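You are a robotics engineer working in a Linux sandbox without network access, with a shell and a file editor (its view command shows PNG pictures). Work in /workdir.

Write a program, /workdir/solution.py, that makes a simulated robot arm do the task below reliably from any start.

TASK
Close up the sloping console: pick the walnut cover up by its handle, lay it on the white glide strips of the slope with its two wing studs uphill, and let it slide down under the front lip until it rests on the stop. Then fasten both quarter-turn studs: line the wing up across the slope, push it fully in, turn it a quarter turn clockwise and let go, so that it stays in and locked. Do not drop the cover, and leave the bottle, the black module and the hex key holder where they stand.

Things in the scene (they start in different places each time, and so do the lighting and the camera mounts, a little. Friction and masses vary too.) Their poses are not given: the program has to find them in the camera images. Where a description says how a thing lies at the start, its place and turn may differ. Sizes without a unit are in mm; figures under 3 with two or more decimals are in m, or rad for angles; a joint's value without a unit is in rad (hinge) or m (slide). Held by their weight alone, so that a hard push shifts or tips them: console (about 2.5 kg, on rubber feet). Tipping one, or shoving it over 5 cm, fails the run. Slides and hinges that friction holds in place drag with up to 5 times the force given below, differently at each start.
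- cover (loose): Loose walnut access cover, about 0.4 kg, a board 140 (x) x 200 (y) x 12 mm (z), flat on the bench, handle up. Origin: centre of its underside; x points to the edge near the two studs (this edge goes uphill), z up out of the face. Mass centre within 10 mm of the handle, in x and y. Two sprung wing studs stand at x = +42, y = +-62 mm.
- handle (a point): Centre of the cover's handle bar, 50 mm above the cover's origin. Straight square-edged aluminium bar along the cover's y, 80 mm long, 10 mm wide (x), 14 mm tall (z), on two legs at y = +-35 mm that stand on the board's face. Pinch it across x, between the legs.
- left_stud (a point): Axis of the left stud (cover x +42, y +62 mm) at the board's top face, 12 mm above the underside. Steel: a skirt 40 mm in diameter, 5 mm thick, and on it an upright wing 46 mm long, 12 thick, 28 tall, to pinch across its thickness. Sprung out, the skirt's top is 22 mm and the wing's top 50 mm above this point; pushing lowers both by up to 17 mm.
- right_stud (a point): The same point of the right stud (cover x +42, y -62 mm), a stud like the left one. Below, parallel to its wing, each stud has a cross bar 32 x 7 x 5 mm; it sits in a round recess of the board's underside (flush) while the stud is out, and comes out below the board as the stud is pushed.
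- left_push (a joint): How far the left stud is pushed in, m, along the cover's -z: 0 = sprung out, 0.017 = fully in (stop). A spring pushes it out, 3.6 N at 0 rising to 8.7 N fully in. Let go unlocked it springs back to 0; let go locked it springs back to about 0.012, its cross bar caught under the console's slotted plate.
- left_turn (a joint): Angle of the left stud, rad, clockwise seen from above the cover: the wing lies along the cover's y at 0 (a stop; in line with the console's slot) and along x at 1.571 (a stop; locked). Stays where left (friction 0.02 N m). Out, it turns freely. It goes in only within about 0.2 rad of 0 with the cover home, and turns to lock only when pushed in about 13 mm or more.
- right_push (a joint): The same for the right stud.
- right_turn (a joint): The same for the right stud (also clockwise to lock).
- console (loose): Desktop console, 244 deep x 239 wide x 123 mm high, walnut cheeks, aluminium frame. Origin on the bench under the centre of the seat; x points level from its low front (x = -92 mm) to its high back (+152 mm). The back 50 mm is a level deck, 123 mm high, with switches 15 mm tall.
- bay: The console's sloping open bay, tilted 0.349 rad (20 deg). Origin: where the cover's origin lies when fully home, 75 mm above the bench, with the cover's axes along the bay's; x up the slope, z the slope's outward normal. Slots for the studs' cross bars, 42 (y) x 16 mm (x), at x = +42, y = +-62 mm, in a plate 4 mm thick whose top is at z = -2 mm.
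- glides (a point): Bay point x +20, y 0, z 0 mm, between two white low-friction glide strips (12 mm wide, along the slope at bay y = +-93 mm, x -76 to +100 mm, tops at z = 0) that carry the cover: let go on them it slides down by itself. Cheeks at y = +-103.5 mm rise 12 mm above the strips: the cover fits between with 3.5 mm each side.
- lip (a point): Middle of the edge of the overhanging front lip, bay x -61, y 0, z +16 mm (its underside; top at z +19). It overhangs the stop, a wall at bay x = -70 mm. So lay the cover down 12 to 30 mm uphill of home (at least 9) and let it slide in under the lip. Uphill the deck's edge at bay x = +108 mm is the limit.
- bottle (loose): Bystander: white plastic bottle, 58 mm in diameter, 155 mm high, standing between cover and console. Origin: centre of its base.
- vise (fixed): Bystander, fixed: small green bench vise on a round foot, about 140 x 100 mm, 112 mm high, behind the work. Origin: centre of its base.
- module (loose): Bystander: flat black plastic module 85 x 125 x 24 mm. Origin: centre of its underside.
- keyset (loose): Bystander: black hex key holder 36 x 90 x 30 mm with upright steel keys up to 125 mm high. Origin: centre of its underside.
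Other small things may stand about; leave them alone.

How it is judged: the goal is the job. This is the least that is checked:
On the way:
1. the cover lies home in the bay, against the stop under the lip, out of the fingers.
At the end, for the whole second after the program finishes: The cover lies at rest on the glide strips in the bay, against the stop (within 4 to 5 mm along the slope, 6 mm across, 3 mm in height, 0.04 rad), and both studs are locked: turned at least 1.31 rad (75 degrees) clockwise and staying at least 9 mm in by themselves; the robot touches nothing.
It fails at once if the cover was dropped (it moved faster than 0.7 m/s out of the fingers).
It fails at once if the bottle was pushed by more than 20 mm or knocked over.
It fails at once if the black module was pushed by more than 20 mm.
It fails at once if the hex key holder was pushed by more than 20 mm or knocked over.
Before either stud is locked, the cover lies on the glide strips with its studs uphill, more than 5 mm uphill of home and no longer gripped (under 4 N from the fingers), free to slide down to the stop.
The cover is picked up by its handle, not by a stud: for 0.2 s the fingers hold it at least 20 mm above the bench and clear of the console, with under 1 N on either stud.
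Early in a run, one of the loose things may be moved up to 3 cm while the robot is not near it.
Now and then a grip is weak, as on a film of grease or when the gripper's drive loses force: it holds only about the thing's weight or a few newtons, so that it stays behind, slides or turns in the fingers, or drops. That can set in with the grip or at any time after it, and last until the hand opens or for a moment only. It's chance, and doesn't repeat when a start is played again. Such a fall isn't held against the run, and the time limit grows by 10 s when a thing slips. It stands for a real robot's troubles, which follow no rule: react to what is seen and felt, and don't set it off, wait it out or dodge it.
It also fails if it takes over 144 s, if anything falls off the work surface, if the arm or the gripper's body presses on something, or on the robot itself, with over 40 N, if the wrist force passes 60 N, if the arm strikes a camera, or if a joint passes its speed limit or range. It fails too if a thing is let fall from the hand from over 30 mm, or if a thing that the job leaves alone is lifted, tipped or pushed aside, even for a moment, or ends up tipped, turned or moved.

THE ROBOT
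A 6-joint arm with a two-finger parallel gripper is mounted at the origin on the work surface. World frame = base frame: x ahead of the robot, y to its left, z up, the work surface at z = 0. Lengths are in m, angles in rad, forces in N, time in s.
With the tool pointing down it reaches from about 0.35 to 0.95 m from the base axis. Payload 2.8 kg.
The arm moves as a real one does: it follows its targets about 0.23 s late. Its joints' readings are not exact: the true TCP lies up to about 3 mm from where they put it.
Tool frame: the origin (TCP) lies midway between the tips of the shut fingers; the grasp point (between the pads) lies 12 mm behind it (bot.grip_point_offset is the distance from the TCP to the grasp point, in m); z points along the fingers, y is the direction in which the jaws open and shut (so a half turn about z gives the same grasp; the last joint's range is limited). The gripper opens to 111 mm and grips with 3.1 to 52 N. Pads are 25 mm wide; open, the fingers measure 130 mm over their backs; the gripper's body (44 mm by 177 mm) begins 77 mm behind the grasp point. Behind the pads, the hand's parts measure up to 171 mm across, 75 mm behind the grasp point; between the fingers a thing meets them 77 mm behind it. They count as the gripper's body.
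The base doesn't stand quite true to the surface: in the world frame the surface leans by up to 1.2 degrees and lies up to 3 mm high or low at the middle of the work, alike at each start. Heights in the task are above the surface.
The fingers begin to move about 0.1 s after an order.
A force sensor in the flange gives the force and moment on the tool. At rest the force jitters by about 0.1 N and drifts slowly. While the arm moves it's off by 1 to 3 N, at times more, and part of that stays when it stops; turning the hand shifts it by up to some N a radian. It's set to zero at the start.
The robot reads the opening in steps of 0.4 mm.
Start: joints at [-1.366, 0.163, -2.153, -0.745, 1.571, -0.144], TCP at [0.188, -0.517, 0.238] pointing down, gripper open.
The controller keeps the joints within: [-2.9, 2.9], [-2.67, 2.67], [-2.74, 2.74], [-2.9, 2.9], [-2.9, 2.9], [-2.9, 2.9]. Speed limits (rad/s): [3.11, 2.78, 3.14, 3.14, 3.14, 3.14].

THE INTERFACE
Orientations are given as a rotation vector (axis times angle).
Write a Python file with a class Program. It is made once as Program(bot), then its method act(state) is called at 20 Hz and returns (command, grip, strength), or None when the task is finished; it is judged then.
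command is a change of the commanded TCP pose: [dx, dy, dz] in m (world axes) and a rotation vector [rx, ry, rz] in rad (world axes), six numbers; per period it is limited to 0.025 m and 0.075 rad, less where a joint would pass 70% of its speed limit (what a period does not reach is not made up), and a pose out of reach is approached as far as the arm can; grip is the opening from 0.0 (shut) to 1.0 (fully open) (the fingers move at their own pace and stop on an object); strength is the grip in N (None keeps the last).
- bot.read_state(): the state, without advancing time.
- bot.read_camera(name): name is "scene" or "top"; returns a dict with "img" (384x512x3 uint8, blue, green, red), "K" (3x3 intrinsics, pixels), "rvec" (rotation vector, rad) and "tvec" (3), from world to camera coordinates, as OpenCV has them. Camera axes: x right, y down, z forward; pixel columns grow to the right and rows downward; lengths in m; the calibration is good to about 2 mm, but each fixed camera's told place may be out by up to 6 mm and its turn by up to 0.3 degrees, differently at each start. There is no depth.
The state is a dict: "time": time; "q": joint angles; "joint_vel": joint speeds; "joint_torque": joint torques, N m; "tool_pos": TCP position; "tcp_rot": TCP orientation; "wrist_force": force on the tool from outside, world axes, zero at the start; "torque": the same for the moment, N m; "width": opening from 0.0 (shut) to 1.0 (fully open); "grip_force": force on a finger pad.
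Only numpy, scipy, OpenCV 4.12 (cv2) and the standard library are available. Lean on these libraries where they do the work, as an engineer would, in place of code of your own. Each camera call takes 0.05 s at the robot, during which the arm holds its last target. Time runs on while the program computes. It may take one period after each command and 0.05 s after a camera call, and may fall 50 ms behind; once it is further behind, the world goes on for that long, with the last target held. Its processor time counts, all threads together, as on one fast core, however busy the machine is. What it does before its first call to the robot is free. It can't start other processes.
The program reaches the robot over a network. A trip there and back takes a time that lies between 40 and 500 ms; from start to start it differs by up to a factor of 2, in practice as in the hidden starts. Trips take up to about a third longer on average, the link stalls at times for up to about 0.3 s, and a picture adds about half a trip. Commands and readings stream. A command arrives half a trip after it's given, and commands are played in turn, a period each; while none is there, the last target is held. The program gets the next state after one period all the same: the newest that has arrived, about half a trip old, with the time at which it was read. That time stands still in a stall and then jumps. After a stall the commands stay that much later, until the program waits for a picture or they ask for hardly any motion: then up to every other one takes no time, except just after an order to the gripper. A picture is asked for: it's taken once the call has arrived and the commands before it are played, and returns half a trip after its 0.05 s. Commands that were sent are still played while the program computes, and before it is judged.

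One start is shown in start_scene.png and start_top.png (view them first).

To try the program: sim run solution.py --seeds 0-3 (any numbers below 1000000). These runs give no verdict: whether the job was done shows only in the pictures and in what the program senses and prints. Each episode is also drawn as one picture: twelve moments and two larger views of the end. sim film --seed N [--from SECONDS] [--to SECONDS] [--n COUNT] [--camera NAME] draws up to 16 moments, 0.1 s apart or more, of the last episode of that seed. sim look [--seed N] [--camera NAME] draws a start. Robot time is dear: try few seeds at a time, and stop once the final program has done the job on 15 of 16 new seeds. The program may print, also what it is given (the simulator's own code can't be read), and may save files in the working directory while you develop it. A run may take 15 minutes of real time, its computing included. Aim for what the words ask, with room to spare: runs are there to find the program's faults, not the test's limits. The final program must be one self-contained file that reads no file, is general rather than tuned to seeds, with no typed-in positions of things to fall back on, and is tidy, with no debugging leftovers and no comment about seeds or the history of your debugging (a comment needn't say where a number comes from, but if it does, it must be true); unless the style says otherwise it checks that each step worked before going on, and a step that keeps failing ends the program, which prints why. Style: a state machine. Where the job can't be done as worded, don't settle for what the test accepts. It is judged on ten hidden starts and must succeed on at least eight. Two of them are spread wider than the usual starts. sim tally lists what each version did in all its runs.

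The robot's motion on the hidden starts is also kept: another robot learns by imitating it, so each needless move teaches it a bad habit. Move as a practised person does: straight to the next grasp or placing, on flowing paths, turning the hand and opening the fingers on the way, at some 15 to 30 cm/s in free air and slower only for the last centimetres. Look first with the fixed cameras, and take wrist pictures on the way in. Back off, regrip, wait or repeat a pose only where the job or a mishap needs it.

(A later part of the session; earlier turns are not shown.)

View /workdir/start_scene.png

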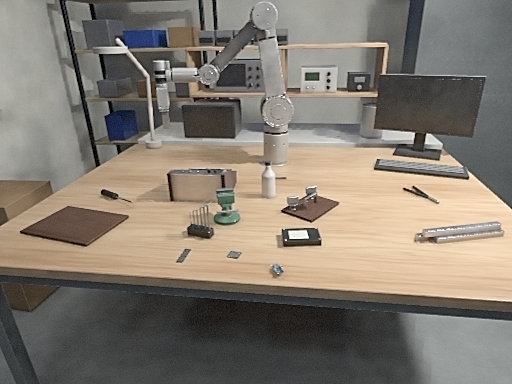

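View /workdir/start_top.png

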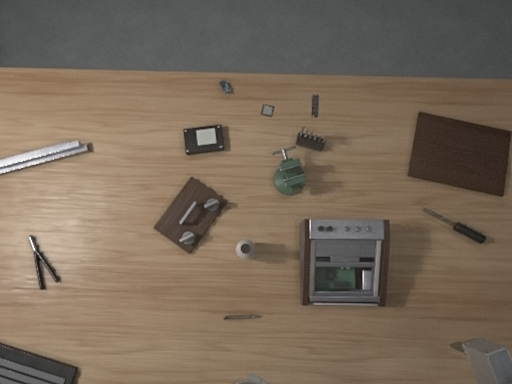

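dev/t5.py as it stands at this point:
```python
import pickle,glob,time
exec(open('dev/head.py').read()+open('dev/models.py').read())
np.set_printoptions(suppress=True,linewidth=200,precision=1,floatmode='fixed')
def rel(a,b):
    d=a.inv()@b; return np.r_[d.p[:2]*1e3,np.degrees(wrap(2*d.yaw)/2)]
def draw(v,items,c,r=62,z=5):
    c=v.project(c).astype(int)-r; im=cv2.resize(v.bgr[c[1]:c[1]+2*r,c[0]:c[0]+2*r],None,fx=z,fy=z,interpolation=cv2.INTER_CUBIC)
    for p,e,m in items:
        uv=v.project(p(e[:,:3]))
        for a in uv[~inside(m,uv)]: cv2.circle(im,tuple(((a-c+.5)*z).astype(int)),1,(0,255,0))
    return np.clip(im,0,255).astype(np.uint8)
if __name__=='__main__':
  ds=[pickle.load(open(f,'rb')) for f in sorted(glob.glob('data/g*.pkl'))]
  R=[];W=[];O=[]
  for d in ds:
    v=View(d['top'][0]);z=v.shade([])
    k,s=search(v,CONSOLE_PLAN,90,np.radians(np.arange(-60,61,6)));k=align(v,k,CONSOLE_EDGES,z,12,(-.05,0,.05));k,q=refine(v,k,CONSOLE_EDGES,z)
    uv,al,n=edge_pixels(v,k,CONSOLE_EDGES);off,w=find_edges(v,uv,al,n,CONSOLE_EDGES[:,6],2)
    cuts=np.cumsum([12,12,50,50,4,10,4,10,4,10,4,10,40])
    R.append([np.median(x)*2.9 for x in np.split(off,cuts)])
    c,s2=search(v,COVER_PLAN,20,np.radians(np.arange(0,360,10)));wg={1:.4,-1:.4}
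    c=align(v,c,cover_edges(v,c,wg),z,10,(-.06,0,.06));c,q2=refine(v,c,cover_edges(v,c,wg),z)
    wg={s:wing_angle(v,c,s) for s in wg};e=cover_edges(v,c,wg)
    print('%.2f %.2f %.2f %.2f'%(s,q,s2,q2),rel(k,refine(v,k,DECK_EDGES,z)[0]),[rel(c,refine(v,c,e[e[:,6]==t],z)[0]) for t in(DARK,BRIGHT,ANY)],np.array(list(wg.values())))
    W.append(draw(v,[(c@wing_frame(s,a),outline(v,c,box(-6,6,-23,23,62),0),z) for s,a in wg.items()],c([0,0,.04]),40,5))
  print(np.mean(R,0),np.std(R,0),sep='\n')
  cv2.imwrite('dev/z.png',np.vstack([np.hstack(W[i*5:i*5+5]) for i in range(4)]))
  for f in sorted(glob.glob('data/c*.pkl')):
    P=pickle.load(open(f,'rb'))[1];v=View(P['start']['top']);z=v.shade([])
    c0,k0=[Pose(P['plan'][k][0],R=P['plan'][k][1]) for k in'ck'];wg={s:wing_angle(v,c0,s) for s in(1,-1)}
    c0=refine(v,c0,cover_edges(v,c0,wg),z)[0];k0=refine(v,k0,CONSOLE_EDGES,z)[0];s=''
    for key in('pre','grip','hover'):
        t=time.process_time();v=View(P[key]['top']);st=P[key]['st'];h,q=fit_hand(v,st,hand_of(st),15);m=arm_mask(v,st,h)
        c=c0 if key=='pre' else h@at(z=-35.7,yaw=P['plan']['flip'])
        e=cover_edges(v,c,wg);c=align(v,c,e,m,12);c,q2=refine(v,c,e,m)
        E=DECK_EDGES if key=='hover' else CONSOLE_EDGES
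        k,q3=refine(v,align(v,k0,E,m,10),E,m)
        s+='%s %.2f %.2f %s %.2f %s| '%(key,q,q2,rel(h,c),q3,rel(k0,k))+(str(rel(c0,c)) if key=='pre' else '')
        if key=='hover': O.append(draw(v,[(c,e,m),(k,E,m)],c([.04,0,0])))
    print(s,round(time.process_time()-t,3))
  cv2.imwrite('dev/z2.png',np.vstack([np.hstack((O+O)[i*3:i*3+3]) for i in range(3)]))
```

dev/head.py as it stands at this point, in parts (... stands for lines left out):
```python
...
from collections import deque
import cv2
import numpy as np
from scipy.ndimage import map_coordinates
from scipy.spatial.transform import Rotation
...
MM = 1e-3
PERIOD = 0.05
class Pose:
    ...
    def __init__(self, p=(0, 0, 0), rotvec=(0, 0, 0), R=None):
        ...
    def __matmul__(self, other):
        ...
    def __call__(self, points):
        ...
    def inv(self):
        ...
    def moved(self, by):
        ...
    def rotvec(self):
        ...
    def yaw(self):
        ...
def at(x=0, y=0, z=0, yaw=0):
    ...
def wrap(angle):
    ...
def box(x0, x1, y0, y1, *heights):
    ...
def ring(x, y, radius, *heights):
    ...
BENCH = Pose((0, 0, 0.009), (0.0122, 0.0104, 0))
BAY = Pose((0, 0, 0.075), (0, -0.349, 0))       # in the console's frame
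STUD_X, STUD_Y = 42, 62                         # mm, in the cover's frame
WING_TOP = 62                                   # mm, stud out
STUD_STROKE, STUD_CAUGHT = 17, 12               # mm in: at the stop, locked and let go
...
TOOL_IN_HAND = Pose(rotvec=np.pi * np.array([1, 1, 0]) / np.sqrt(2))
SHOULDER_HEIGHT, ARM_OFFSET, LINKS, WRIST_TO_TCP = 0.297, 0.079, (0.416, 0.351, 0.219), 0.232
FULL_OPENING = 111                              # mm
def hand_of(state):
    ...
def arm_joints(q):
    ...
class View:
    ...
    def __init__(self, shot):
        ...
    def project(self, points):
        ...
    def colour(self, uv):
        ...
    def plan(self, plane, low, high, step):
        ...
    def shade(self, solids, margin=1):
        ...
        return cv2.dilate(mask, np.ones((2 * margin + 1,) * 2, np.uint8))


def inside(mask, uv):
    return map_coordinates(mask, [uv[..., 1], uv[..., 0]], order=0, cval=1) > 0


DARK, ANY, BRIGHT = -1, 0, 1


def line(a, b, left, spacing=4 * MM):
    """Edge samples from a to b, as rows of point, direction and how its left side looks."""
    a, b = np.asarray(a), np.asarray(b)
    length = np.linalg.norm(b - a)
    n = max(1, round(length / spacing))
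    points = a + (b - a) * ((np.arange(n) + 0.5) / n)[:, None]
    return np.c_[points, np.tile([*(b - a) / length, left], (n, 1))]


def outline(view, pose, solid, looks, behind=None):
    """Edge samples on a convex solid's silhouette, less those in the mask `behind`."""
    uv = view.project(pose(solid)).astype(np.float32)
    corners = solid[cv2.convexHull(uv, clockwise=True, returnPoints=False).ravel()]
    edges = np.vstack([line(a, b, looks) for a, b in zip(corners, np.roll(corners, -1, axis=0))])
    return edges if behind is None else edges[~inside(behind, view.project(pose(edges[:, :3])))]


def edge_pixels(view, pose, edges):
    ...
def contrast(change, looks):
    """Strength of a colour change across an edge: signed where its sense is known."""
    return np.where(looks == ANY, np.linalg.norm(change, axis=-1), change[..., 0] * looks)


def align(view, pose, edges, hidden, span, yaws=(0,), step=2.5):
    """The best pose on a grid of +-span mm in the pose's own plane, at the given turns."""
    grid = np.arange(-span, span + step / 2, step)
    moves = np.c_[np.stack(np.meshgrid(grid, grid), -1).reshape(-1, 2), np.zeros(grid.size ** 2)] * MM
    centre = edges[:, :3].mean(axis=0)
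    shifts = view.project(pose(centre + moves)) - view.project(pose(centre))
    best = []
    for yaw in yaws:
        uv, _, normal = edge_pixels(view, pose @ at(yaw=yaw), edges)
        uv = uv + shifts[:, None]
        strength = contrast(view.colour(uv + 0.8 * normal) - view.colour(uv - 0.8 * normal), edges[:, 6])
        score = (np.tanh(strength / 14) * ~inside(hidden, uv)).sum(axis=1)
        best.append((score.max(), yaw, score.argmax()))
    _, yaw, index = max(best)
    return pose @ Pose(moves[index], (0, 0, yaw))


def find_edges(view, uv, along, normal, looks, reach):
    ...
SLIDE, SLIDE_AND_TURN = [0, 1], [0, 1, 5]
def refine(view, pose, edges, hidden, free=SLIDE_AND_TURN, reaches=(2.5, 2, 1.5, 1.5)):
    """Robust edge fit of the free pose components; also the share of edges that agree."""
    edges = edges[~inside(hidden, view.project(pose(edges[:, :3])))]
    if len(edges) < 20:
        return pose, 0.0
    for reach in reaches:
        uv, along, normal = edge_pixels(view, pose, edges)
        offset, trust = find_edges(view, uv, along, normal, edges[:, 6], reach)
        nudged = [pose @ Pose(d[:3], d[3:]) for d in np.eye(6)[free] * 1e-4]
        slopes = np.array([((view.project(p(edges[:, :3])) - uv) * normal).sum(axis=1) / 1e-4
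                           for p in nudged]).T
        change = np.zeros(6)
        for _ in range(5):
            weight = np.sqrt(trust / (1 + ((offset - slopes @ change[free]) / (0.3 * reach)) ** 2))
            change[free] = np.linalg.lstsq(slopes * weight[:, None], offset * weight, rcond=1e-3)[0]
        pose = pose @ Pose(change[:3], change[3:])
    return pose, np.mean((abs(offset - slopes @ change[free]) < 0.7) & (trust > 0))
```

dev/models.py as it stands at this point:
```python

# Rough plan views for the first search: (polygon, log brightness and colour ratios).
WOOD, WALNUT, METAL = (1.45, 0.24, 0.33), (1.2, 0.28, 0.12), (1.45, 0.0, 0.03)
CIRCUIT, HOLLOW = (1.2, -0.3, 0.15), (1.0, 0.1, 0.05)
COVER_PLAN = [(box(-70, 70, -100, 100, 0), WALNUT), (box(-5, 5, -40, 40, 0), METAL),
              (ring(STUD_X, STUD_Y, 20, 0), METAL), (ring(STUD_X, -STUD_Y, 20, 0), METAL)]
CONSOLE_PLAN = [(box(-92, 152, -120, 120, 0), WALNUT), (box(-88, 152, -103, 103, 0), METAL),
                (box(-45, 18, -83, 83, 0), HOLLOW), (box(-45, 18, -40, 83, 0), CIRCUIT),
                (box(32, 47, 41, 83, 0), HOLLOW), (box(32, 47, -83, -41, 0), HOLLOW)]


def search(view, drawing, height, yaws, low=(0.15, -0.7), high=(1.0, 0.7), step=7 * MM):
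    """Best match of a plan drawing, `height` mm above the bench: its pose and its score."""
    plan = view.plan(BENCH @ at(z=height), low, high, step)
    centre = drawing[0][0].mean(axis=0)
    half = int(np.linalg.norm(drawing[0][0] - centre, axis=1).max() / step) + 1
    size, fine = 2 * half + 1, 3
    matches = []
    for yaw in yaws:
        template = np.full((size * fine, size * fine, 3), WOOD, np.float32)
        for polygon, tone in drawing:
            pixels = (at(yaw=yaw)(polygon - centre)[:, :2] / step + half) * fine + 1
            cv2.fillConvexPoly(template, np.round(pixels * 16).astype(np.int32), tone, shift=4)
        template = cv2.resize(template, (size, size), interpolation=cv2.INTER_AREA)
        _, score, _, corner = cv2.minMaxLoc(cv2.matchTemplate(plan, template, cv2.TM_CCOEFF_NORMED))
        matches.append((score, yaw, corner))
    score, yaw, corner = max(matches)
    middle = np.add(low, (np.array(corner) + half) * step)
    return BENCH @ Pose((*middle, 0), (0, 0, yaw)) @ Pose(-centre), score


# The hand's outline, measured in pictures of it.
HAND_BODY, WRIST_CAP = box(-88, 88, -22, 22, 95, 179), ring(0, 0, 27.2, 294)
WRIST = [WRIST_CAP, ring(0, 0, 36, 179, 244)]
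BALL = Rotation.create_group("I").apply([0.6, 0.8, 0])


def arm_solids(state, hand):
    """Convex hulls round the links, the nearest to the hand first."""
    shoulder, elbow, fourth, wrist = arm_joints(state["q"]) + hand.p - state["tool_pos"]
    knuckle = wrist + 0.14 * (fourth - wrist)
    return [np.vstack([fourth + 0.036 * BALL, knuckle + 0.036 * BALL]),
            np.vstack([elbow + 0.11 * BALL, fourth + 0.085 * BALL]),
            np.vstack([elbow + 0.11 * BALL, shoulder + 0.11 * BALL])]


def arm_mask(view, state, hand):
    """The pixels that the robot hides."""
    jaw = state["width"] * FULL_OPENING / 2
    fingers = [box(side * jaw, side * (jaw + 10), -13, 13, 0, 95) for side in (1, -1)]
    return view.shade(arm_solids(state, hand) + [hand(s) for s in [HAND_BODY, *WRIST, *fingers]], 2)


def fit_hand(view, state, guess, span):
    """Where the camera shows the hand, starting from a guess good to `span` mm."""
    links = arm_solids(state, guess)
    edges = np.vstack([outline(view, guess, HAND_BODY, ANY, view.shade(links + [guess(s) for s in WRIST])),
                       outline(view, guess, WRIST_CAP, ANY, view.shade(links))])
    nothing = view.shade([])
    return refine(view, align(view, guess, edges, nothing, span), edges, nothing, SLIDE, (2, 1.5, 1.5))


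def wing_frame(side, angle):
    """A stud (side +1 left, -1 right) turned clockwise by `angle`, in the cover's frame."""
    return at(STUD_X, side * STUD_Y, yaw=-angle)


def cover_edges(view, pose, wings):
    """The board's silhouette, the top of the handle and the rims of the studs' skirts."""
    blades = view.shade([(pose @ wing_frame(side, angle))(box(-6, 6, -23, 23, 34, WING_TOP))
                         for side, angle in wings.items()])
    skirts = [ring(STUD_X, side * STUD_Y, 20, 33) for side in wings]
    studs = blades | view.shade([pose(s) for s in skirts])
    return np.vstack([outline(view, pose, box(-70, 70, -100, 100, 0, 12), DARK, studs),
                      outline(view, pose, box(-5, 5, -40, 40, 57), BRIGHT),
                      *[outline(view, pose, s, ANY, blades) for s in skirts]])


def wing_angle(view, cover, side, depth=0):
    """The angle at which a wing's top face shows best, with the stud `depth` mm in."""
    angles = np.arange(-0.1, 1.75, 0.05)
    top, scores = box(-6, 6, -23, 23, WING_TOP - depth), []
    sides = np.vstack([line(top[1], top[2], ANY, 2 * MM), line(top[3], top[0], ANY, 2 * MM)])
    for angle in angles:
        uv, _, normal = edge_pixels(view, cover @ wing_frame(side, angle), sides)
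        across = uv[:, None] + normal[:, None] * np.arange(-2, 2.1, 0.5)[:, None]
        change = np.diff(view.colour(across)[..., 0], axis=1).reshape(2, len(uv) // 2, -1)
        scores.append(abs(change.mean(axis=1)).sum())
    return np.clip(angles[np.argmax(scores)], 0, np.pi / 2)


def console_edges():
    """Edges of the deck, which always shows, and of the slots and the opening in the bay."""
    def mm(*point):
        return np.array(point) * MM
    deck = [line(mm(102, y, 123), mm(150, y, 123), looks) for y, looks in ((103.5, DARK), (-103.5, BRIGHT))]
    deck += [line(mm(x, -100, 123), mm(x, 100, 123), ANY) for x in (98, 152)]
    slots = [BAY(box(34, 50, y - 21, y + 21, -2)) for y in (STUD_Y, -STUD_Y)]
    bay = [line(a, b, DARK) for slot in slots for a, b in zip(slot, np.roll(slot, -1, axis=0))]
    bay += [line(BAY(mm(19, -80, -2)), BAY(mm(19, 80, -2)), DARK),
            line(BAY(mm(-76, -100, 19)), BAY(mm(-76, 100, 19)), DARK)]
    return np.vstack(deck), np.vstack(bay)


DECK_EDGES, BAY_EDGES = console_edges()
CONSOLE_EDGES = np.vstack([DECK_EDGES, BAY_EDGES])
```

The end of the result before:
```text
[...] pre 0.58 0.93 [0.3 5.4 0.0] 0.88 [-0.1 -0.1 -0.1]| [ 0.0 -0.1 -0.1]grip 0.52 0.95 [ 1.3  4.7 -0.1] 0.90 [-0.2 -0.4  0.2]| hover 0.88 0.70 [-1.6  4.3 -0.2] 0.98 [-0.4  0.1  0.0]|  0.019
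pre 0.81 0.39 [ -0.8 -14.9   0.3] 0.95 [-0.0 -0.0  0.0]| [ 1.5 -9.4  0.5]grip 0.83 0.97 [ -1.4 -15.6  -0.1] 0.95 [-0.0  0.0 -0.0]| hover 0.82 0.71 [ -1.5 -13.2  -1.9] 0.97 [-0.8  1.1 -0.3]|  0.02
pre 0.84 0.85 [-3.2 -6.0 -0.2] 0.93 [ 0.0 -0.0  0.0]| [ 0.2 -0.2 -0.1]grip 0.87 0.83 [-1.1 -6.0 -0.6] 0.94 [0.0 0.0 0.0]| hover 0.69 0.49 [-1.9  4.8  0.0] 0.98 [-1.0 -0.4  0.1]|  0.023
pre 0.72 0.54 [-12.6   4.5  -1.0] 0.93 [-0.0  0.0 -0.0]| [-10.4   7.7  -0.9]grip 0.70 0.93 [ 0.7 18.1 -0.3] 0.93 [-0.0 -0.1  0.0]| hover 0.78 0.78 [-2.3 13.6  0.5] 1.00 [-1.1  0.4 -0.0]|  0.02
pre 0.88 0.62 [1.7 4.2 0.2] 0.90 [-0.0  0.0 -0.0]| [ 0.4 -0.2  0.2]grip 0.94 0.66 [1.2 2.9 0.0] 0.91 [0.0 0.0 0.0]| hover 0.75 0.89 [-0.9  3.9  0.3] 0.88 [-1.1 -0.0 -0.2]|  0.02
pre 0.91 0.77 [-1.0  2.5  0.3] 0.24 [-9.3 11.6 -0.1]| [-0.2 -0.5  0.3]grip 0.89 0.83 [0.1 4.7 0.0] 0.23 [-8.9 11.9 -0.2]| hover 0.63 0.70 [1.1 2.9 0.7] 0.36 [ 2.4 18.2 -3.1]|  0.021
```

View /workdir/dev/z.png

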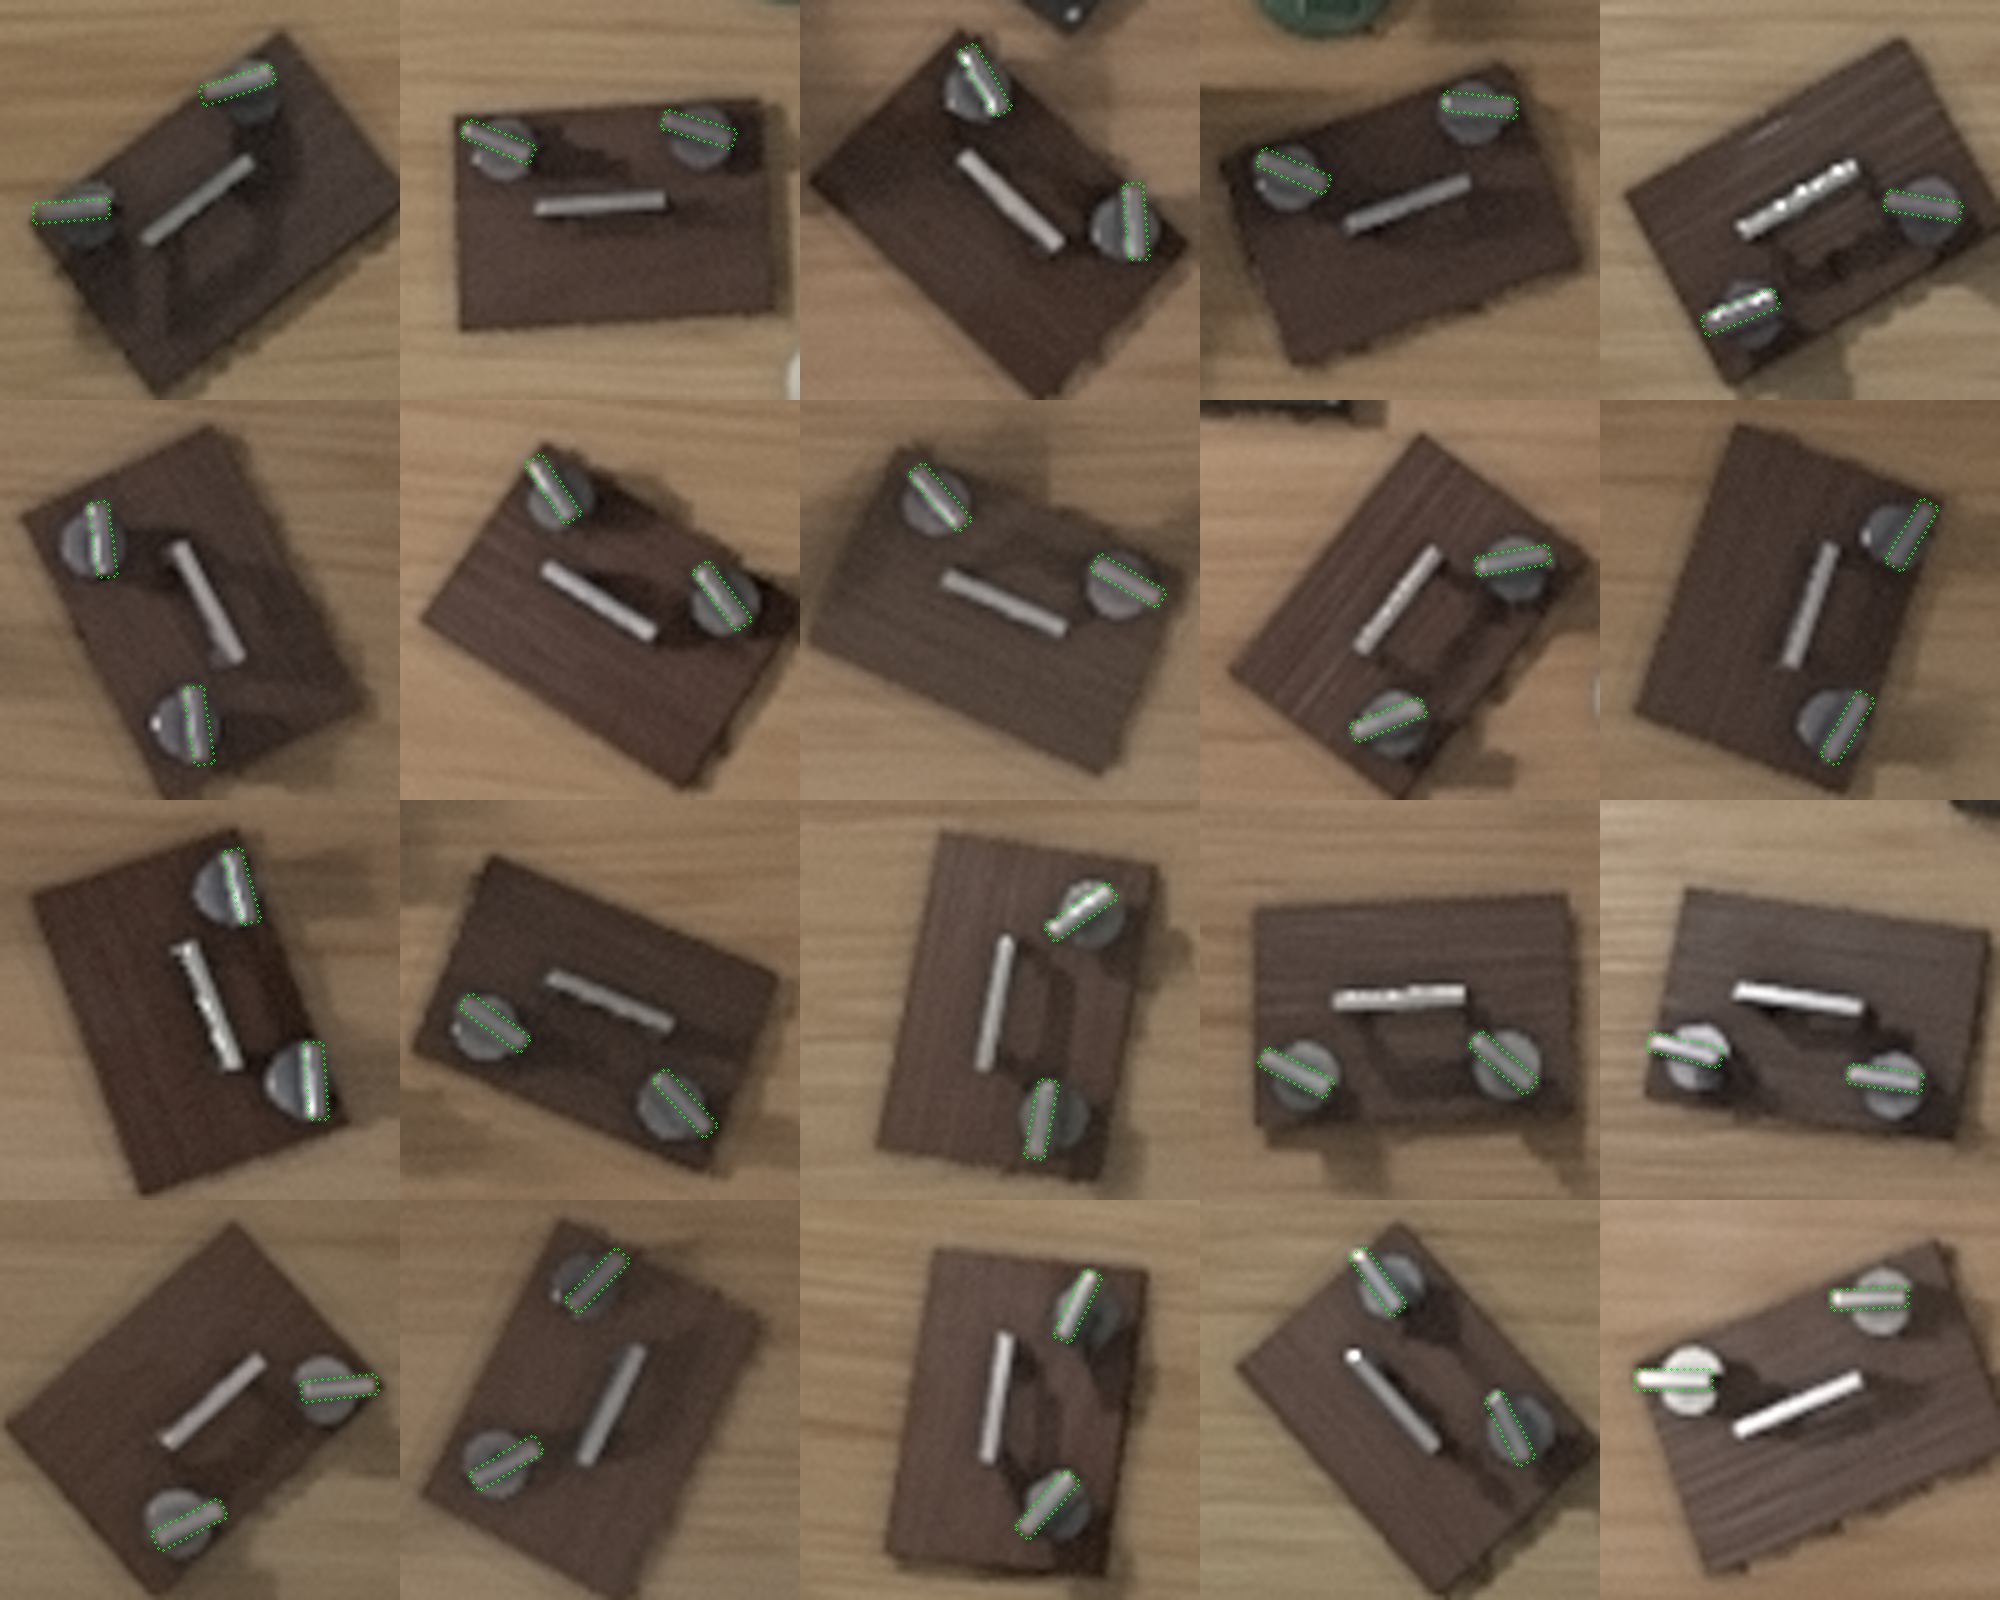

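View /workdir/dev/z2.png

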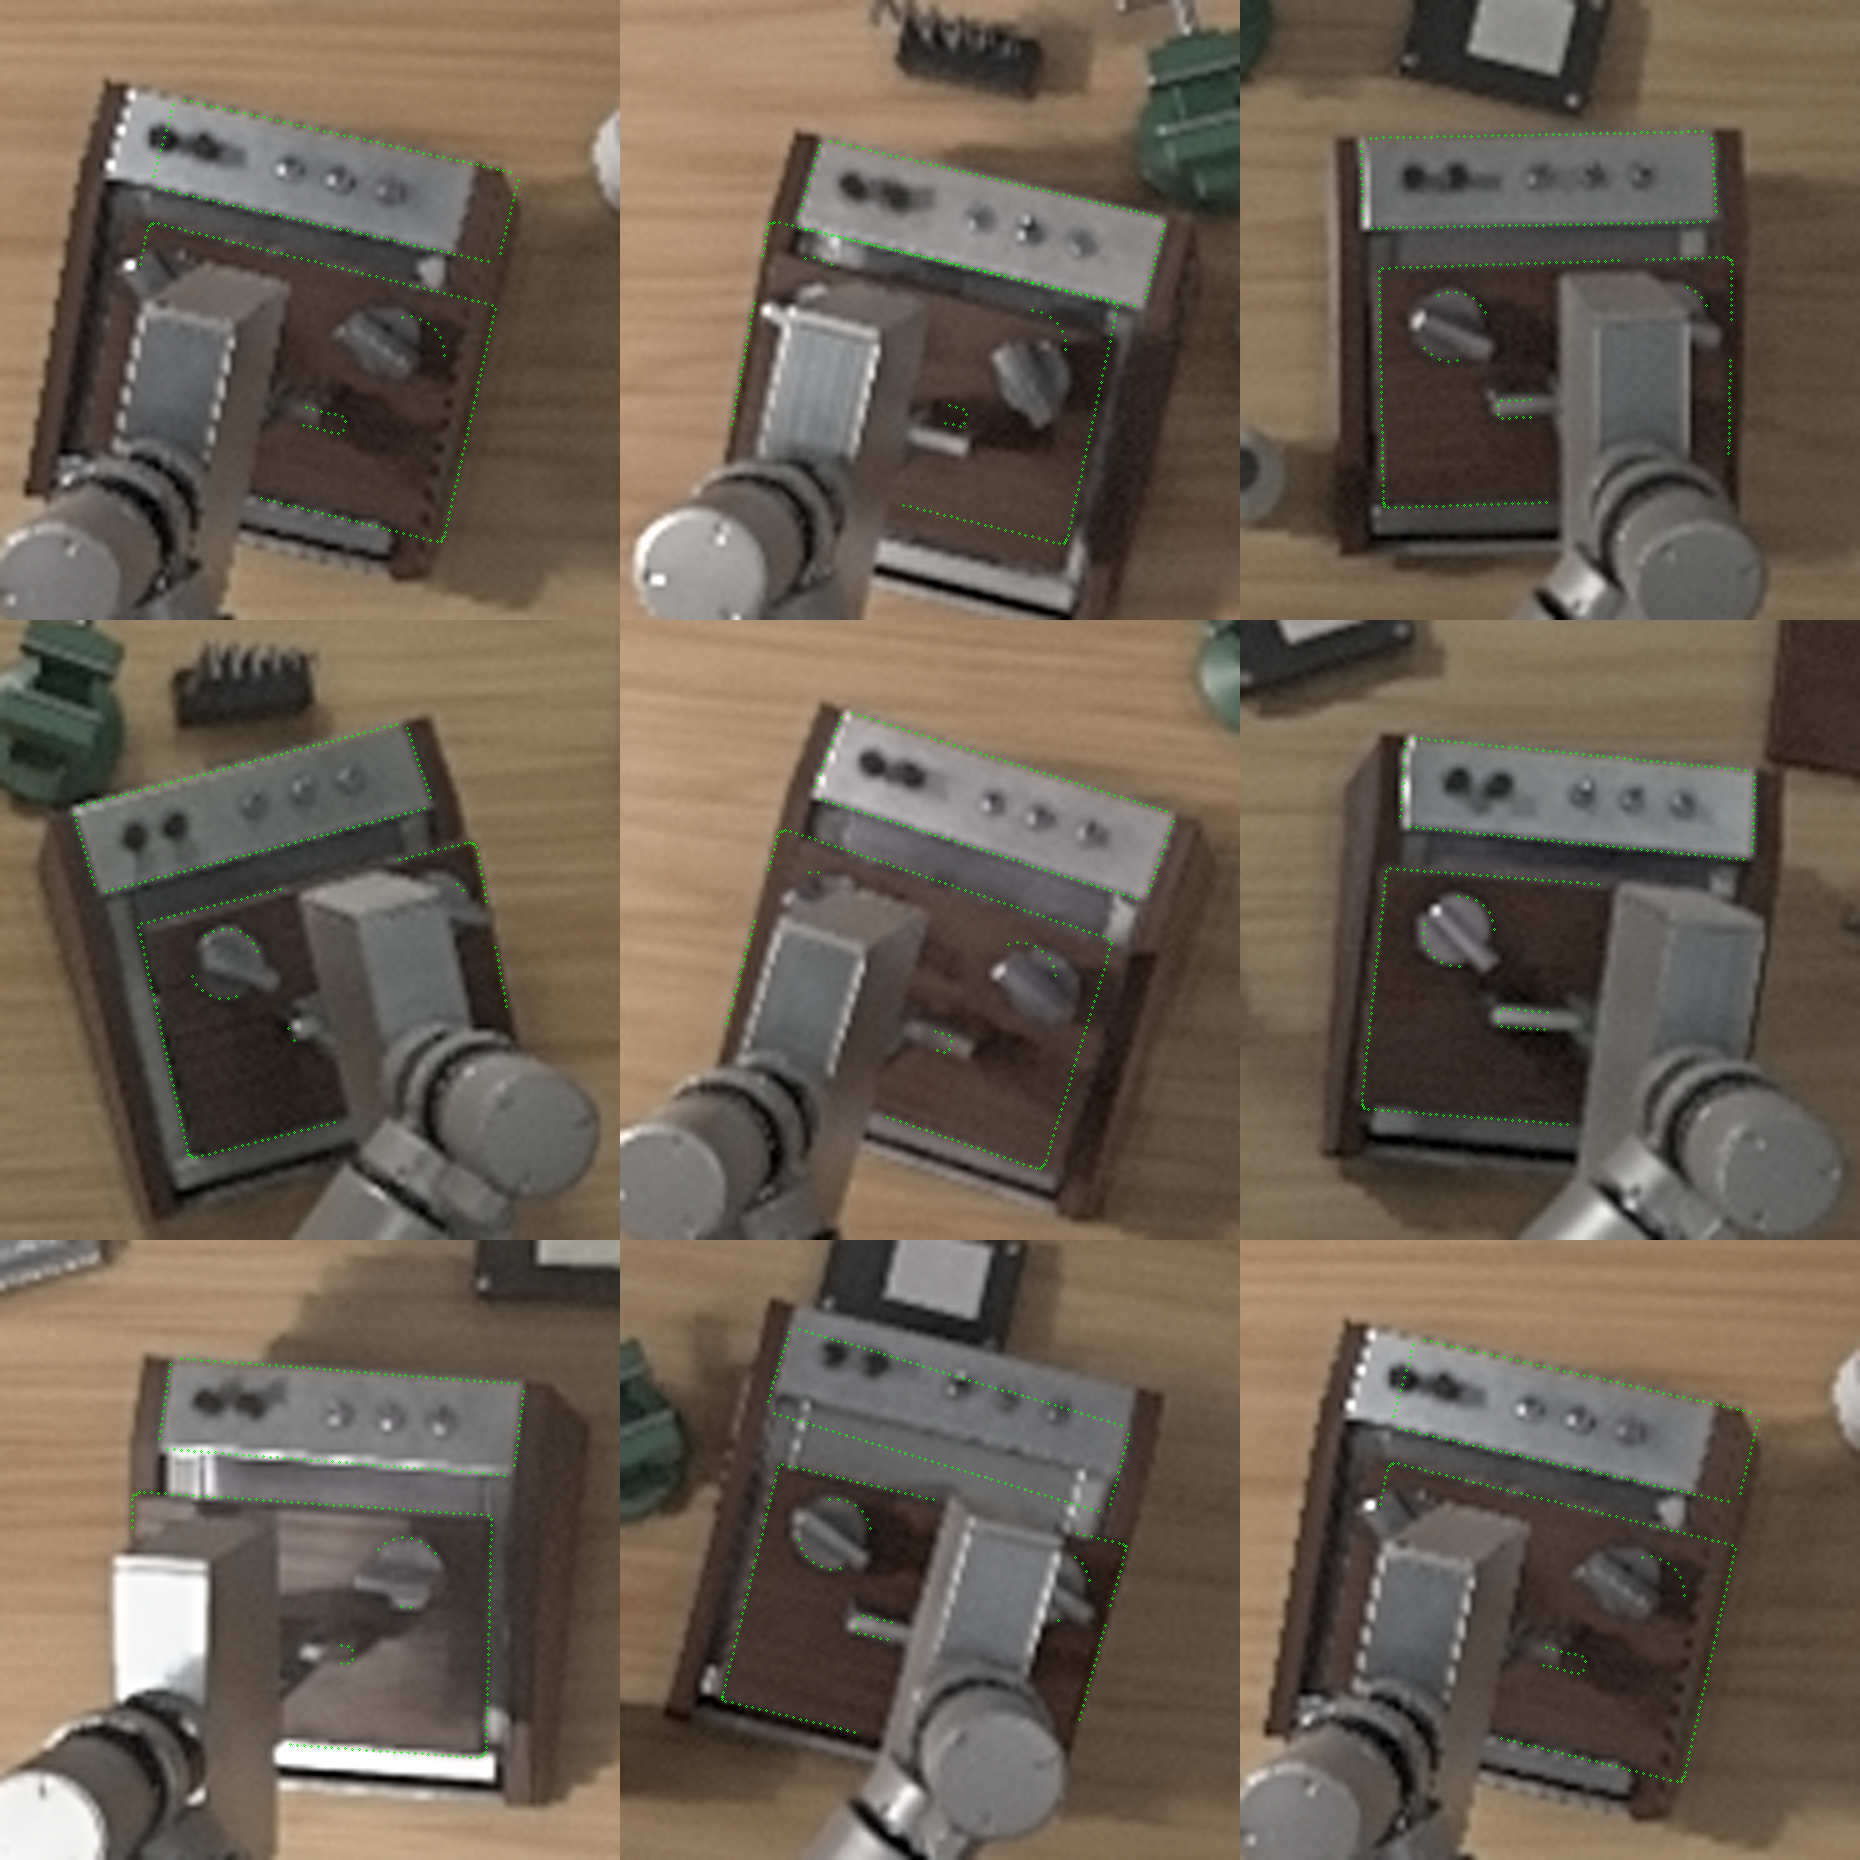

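```bash
cd /workdir; python3 - <<'E'
s=open('dev/head.py').read()
s=s.replace('''DARK, ANY, BRIGHT = -1, 0, 1
''','''# How one side of an edge differs from the other, as directions in View.lab.
DARK, BRIGHT, ANY = (-1, 0, 0), (1, 0, 0), (0, 0, 0)
METAL_ON_WALNUT, WALNUT_ON_METAL = (0.55, -0.6, -0.6), (-0.55, 0.6, 0.6)
''')
s=s.replace("[*(b - a) / length, left]","[*(b - a) / length, *left]")
s=s.replace("np.where(looks == ANY, np.linalg.norm(change, axis=-1), change[..., 0] * looks)","np.where(looks.any(axis=-1), (change * looks).sum(axis=-1), np.linalg.norm(change, axis=-1))")
s=s.replace("edges[:, 6])","edges[:, 6:])").replace("edges[:, 6],","edges[:, 6:],")
open('dev/head.py','w').write(s)
s=open('dev/models.py').read()
a=s.index("def cover_edges");b=s.index("def wing_angle")
s=s[:a]+'''def cover_edges(view, pose, wings, in_bay=False, depth=0):
    """Edges of the board, the handle and the studs, which are `depth` mm in."""
    edges = [outline(view, pose, box(-5, 5, -40, 40, 57), METAL_ON_WALNUT, spacing=2 * MM)]
    studs = view.shade([])
    for side, angle in wings.items():
        stud = wing_frame(side, angle) @ at(z=-depth)
        skirt, wing = stud(ring(0, 0, 20, 33)), stud(box(-6, 6, -23, 23, WING_TOP, 34))
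        over_skirt, under_wing = view.shade([pose(skirt)], 0), view.shade([pose(wing)], 0)
        edges += [outline(view, pose, skirt, METAL_ON_WALNUT, under_wing, 2 * MM),
                  outline(view, pose, wing[:4], METAL_ON_WALNUT, over_skirt, 2 * MM)]
        studs |= view.shade([pose(skirt), pose(wing)])
    board = outline(view, pose, box(-70, 70, -100, 100, 0, 12), WALNUT_ON_METAL if in_bay else DARK, studs)
    if in_bay:      # its sides cannot be told from the walnut cheeks
        board = board[abs(board[:, 4]) > 0.9]
    return np.vstack([*edges, board])


'''+s[b:]
s=s.replace("((103.5, DARK), (-103.5, BRIGHT))","((103.5, WALNUT_ON_METAL), (-103.5, METAL_ON_WALNUT))").replace("mm(150, y, 123), looks) for","mm(150, y, 123), looks, 2 * MM)\n            for").replace("BAY(mm(19, ","BAY(mm(20, ")
open('dev/models.py','w').write(s)
s=open('dev/head.py').read()
s=s.replace("looks, behind=None):","looks, behind=None, spacing=4 * MM):").replace("line(a, b, looks) for a, b in zip(corners, np.roll(corners, -1, axis=0))])","line(a, b, looks, spacing)\n                       for a, b in zip(corners, np.roll(corners, -1, axis=0))])")
open('dev/head.py','w').write(s)
E
cat > dev/t6.py <<'E'
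__name__='x'
exec(open('dev/t5.py').read())
O=[]
for f in sorted(glob.glob('data/c*.pkl')):
    P=pickle.load(open(f,'rb'))[1];v=View(P['start']['top']);z=v.shade([])
    c0,k0=[Pose(P['plan'][k][0],R=P['plan'][k][1]) for k in'ck'];wg={s:wing_angle(v,c0,s) for s in(1,-1)}
    c0=refine(v,c0,cover_edges(v,c0,wg),z)[0];k0=refine(v,k0,CONSOLE_EDGES,z)[0];s=''
    for key in('pre','grip','hover'):
        t=time.process_time();v=View(P[key]['top']);st=P[key]['st'];h,q=fit_hand(v,st,hand_of(st),15);m=arm_mask(v,st,h)
        c=c0 if key=='pre' else h@at(z=-35.7,yaw=P['plan']['flip'])
        e=cover_edges(v,c,wg,key=='hover');c=align(v,c,e,m,36 if key=='pre' else 21,step=3);e=cover_edges(v,c,wg,key=='hover');c,q2=refine(v,c,e,m,SLIDE if key=='hover' else SLIDE_AND_TURN)
        E=DECK_EDGES if key=='hover' else CONSOLE_EDGES
        k,q3=refine(v,align(v,k0,E,m,36,step=3),E,m)
        s+='%s %.2f %.2f %s %.2f %s| '%(key,q,q2,rel(h,c),q3,rel(k0,k))+(str(rel(c0,c)) if key=='pre' else '')
        if key=='hover': O.append(draw(v,[(c,e,m),(k,E,m)],c([.04,0,0])))
    print(s,round(time.process_time()-t,3))
cv2.imwrite('dev/z2.png',np.vstack([np.hstack((O+O)[i*3:i*3+3]) for i in range(3)]))
E
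python3 dev/t6.py
```

View /workdir/dev/z2.png

```text
pre 0.85 0.90 [ 5.6 -4.4  0.6] 0.94 [ 3.8 28.8 -0.0]| [ 0.6 -0.3  0.4]grip 0.86 0.87 [-0.6 -3.7 -0.0] 0.95 [ 3.8 28.7 -0.0]| hover 0.87 0.60 [ 1.5 -3.6  0.0] 0.99 [ 3.5 28.6  0.0]|  0.037
pre 0.95 0.94 [-4.3 -2.5  0.1] 0.95 [-0.0 -0.1  0.1]| [-0.2 -0.1 -0.1]grip 0.91 0.87 [-0.6 -2.6 -0.2] 0.95 [-0.1 -0.1  0.1]| hover 0.62 0.75 [-0.1 -2.3  0.0] 0.99 [-0.7 -1.0  0.4]|  0.034
pre 0.58 0.95 [0.2 5.6 0.1] 0.91 [-0.1 -0.1 -0.1]| [-0.1 -0.3 -0.0]grip 0.52 0.95 [1.3 5.0 0.0] 0.88 [-0.2 -0.4  0.2]| hover 0.88 0.93 [-0.1  6.9  0.0] 0.97 [-0.2  0.1  0.0]|  0.033
pre 0.81 0.85 [-20.4 -15.1  -0.2] 0.95 [ 0.0 -0.0  0.0]| [-18.3  -9.3   0.1]grip 0.83 0.89 [ -1.0 -15.9  -0.3] 0.94 [-0.0  0.0 -0.0]| hover 0.82 0.70 [  0.5 -15.4   0.0] 0.97 [-0.6  0.9 -0.3]|  0.036
pre 0.84 0.87 [-3.0 -6.0 -0.0] 0.94 [-0.0  0.0  0.0]| [0.0 0.1 0.0]grip 0.87 0.88 [-0.6 -6.2 -0.7] 0.94 [ 0.0 -0.0  0.0]| hover 0.69 0.82 [-1.7 -7.8  0.0] 0.99 [-0.9 -0.4  0.1]|  0.035
pre 0.72 0.93 [-12.4  18.1  -0.7] 0.97 [ 0.0  0.0 -0.0]| [-10.0  21.3  -0.6]grip 0.70 0.95 [ 0.2 17.9 -0.6] 0.98 [-0.0 -0.1  0.0]| hover 0.78 0.89 [-1.9 17.3  0.0] 1.00 [-1.0  0.2 -0.0]|  0.035
pre 0.88 0.73 [1.6 4.5 0.2] 0.90 [-0.0  0.0  0.0]| [ 0.5 -0.4  0.2]grip 0.94 0.75 [1.0 3.6 0.2] 0.90 [ 0.0 -0.0  0.0]| hover 0.75 0.79 [-1.1  2.7  0.0] 0.90 [-0.9  0.3 -0.3]|  0.034
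pre 0.91 0.85 [-1.0  2.9  0.2] 0.98 [21.7 11.3 -0.1]| [-0.2 -0.2  0.2]grip 0.89 0.84 [0.0 4.8 0.1] 0.98 [21.7 11.2 -0.1]| hover 0.63 0.84 [0.9 6.4 0.0] 0.97 [21.5 11.7 -0.3]|  0.036
```

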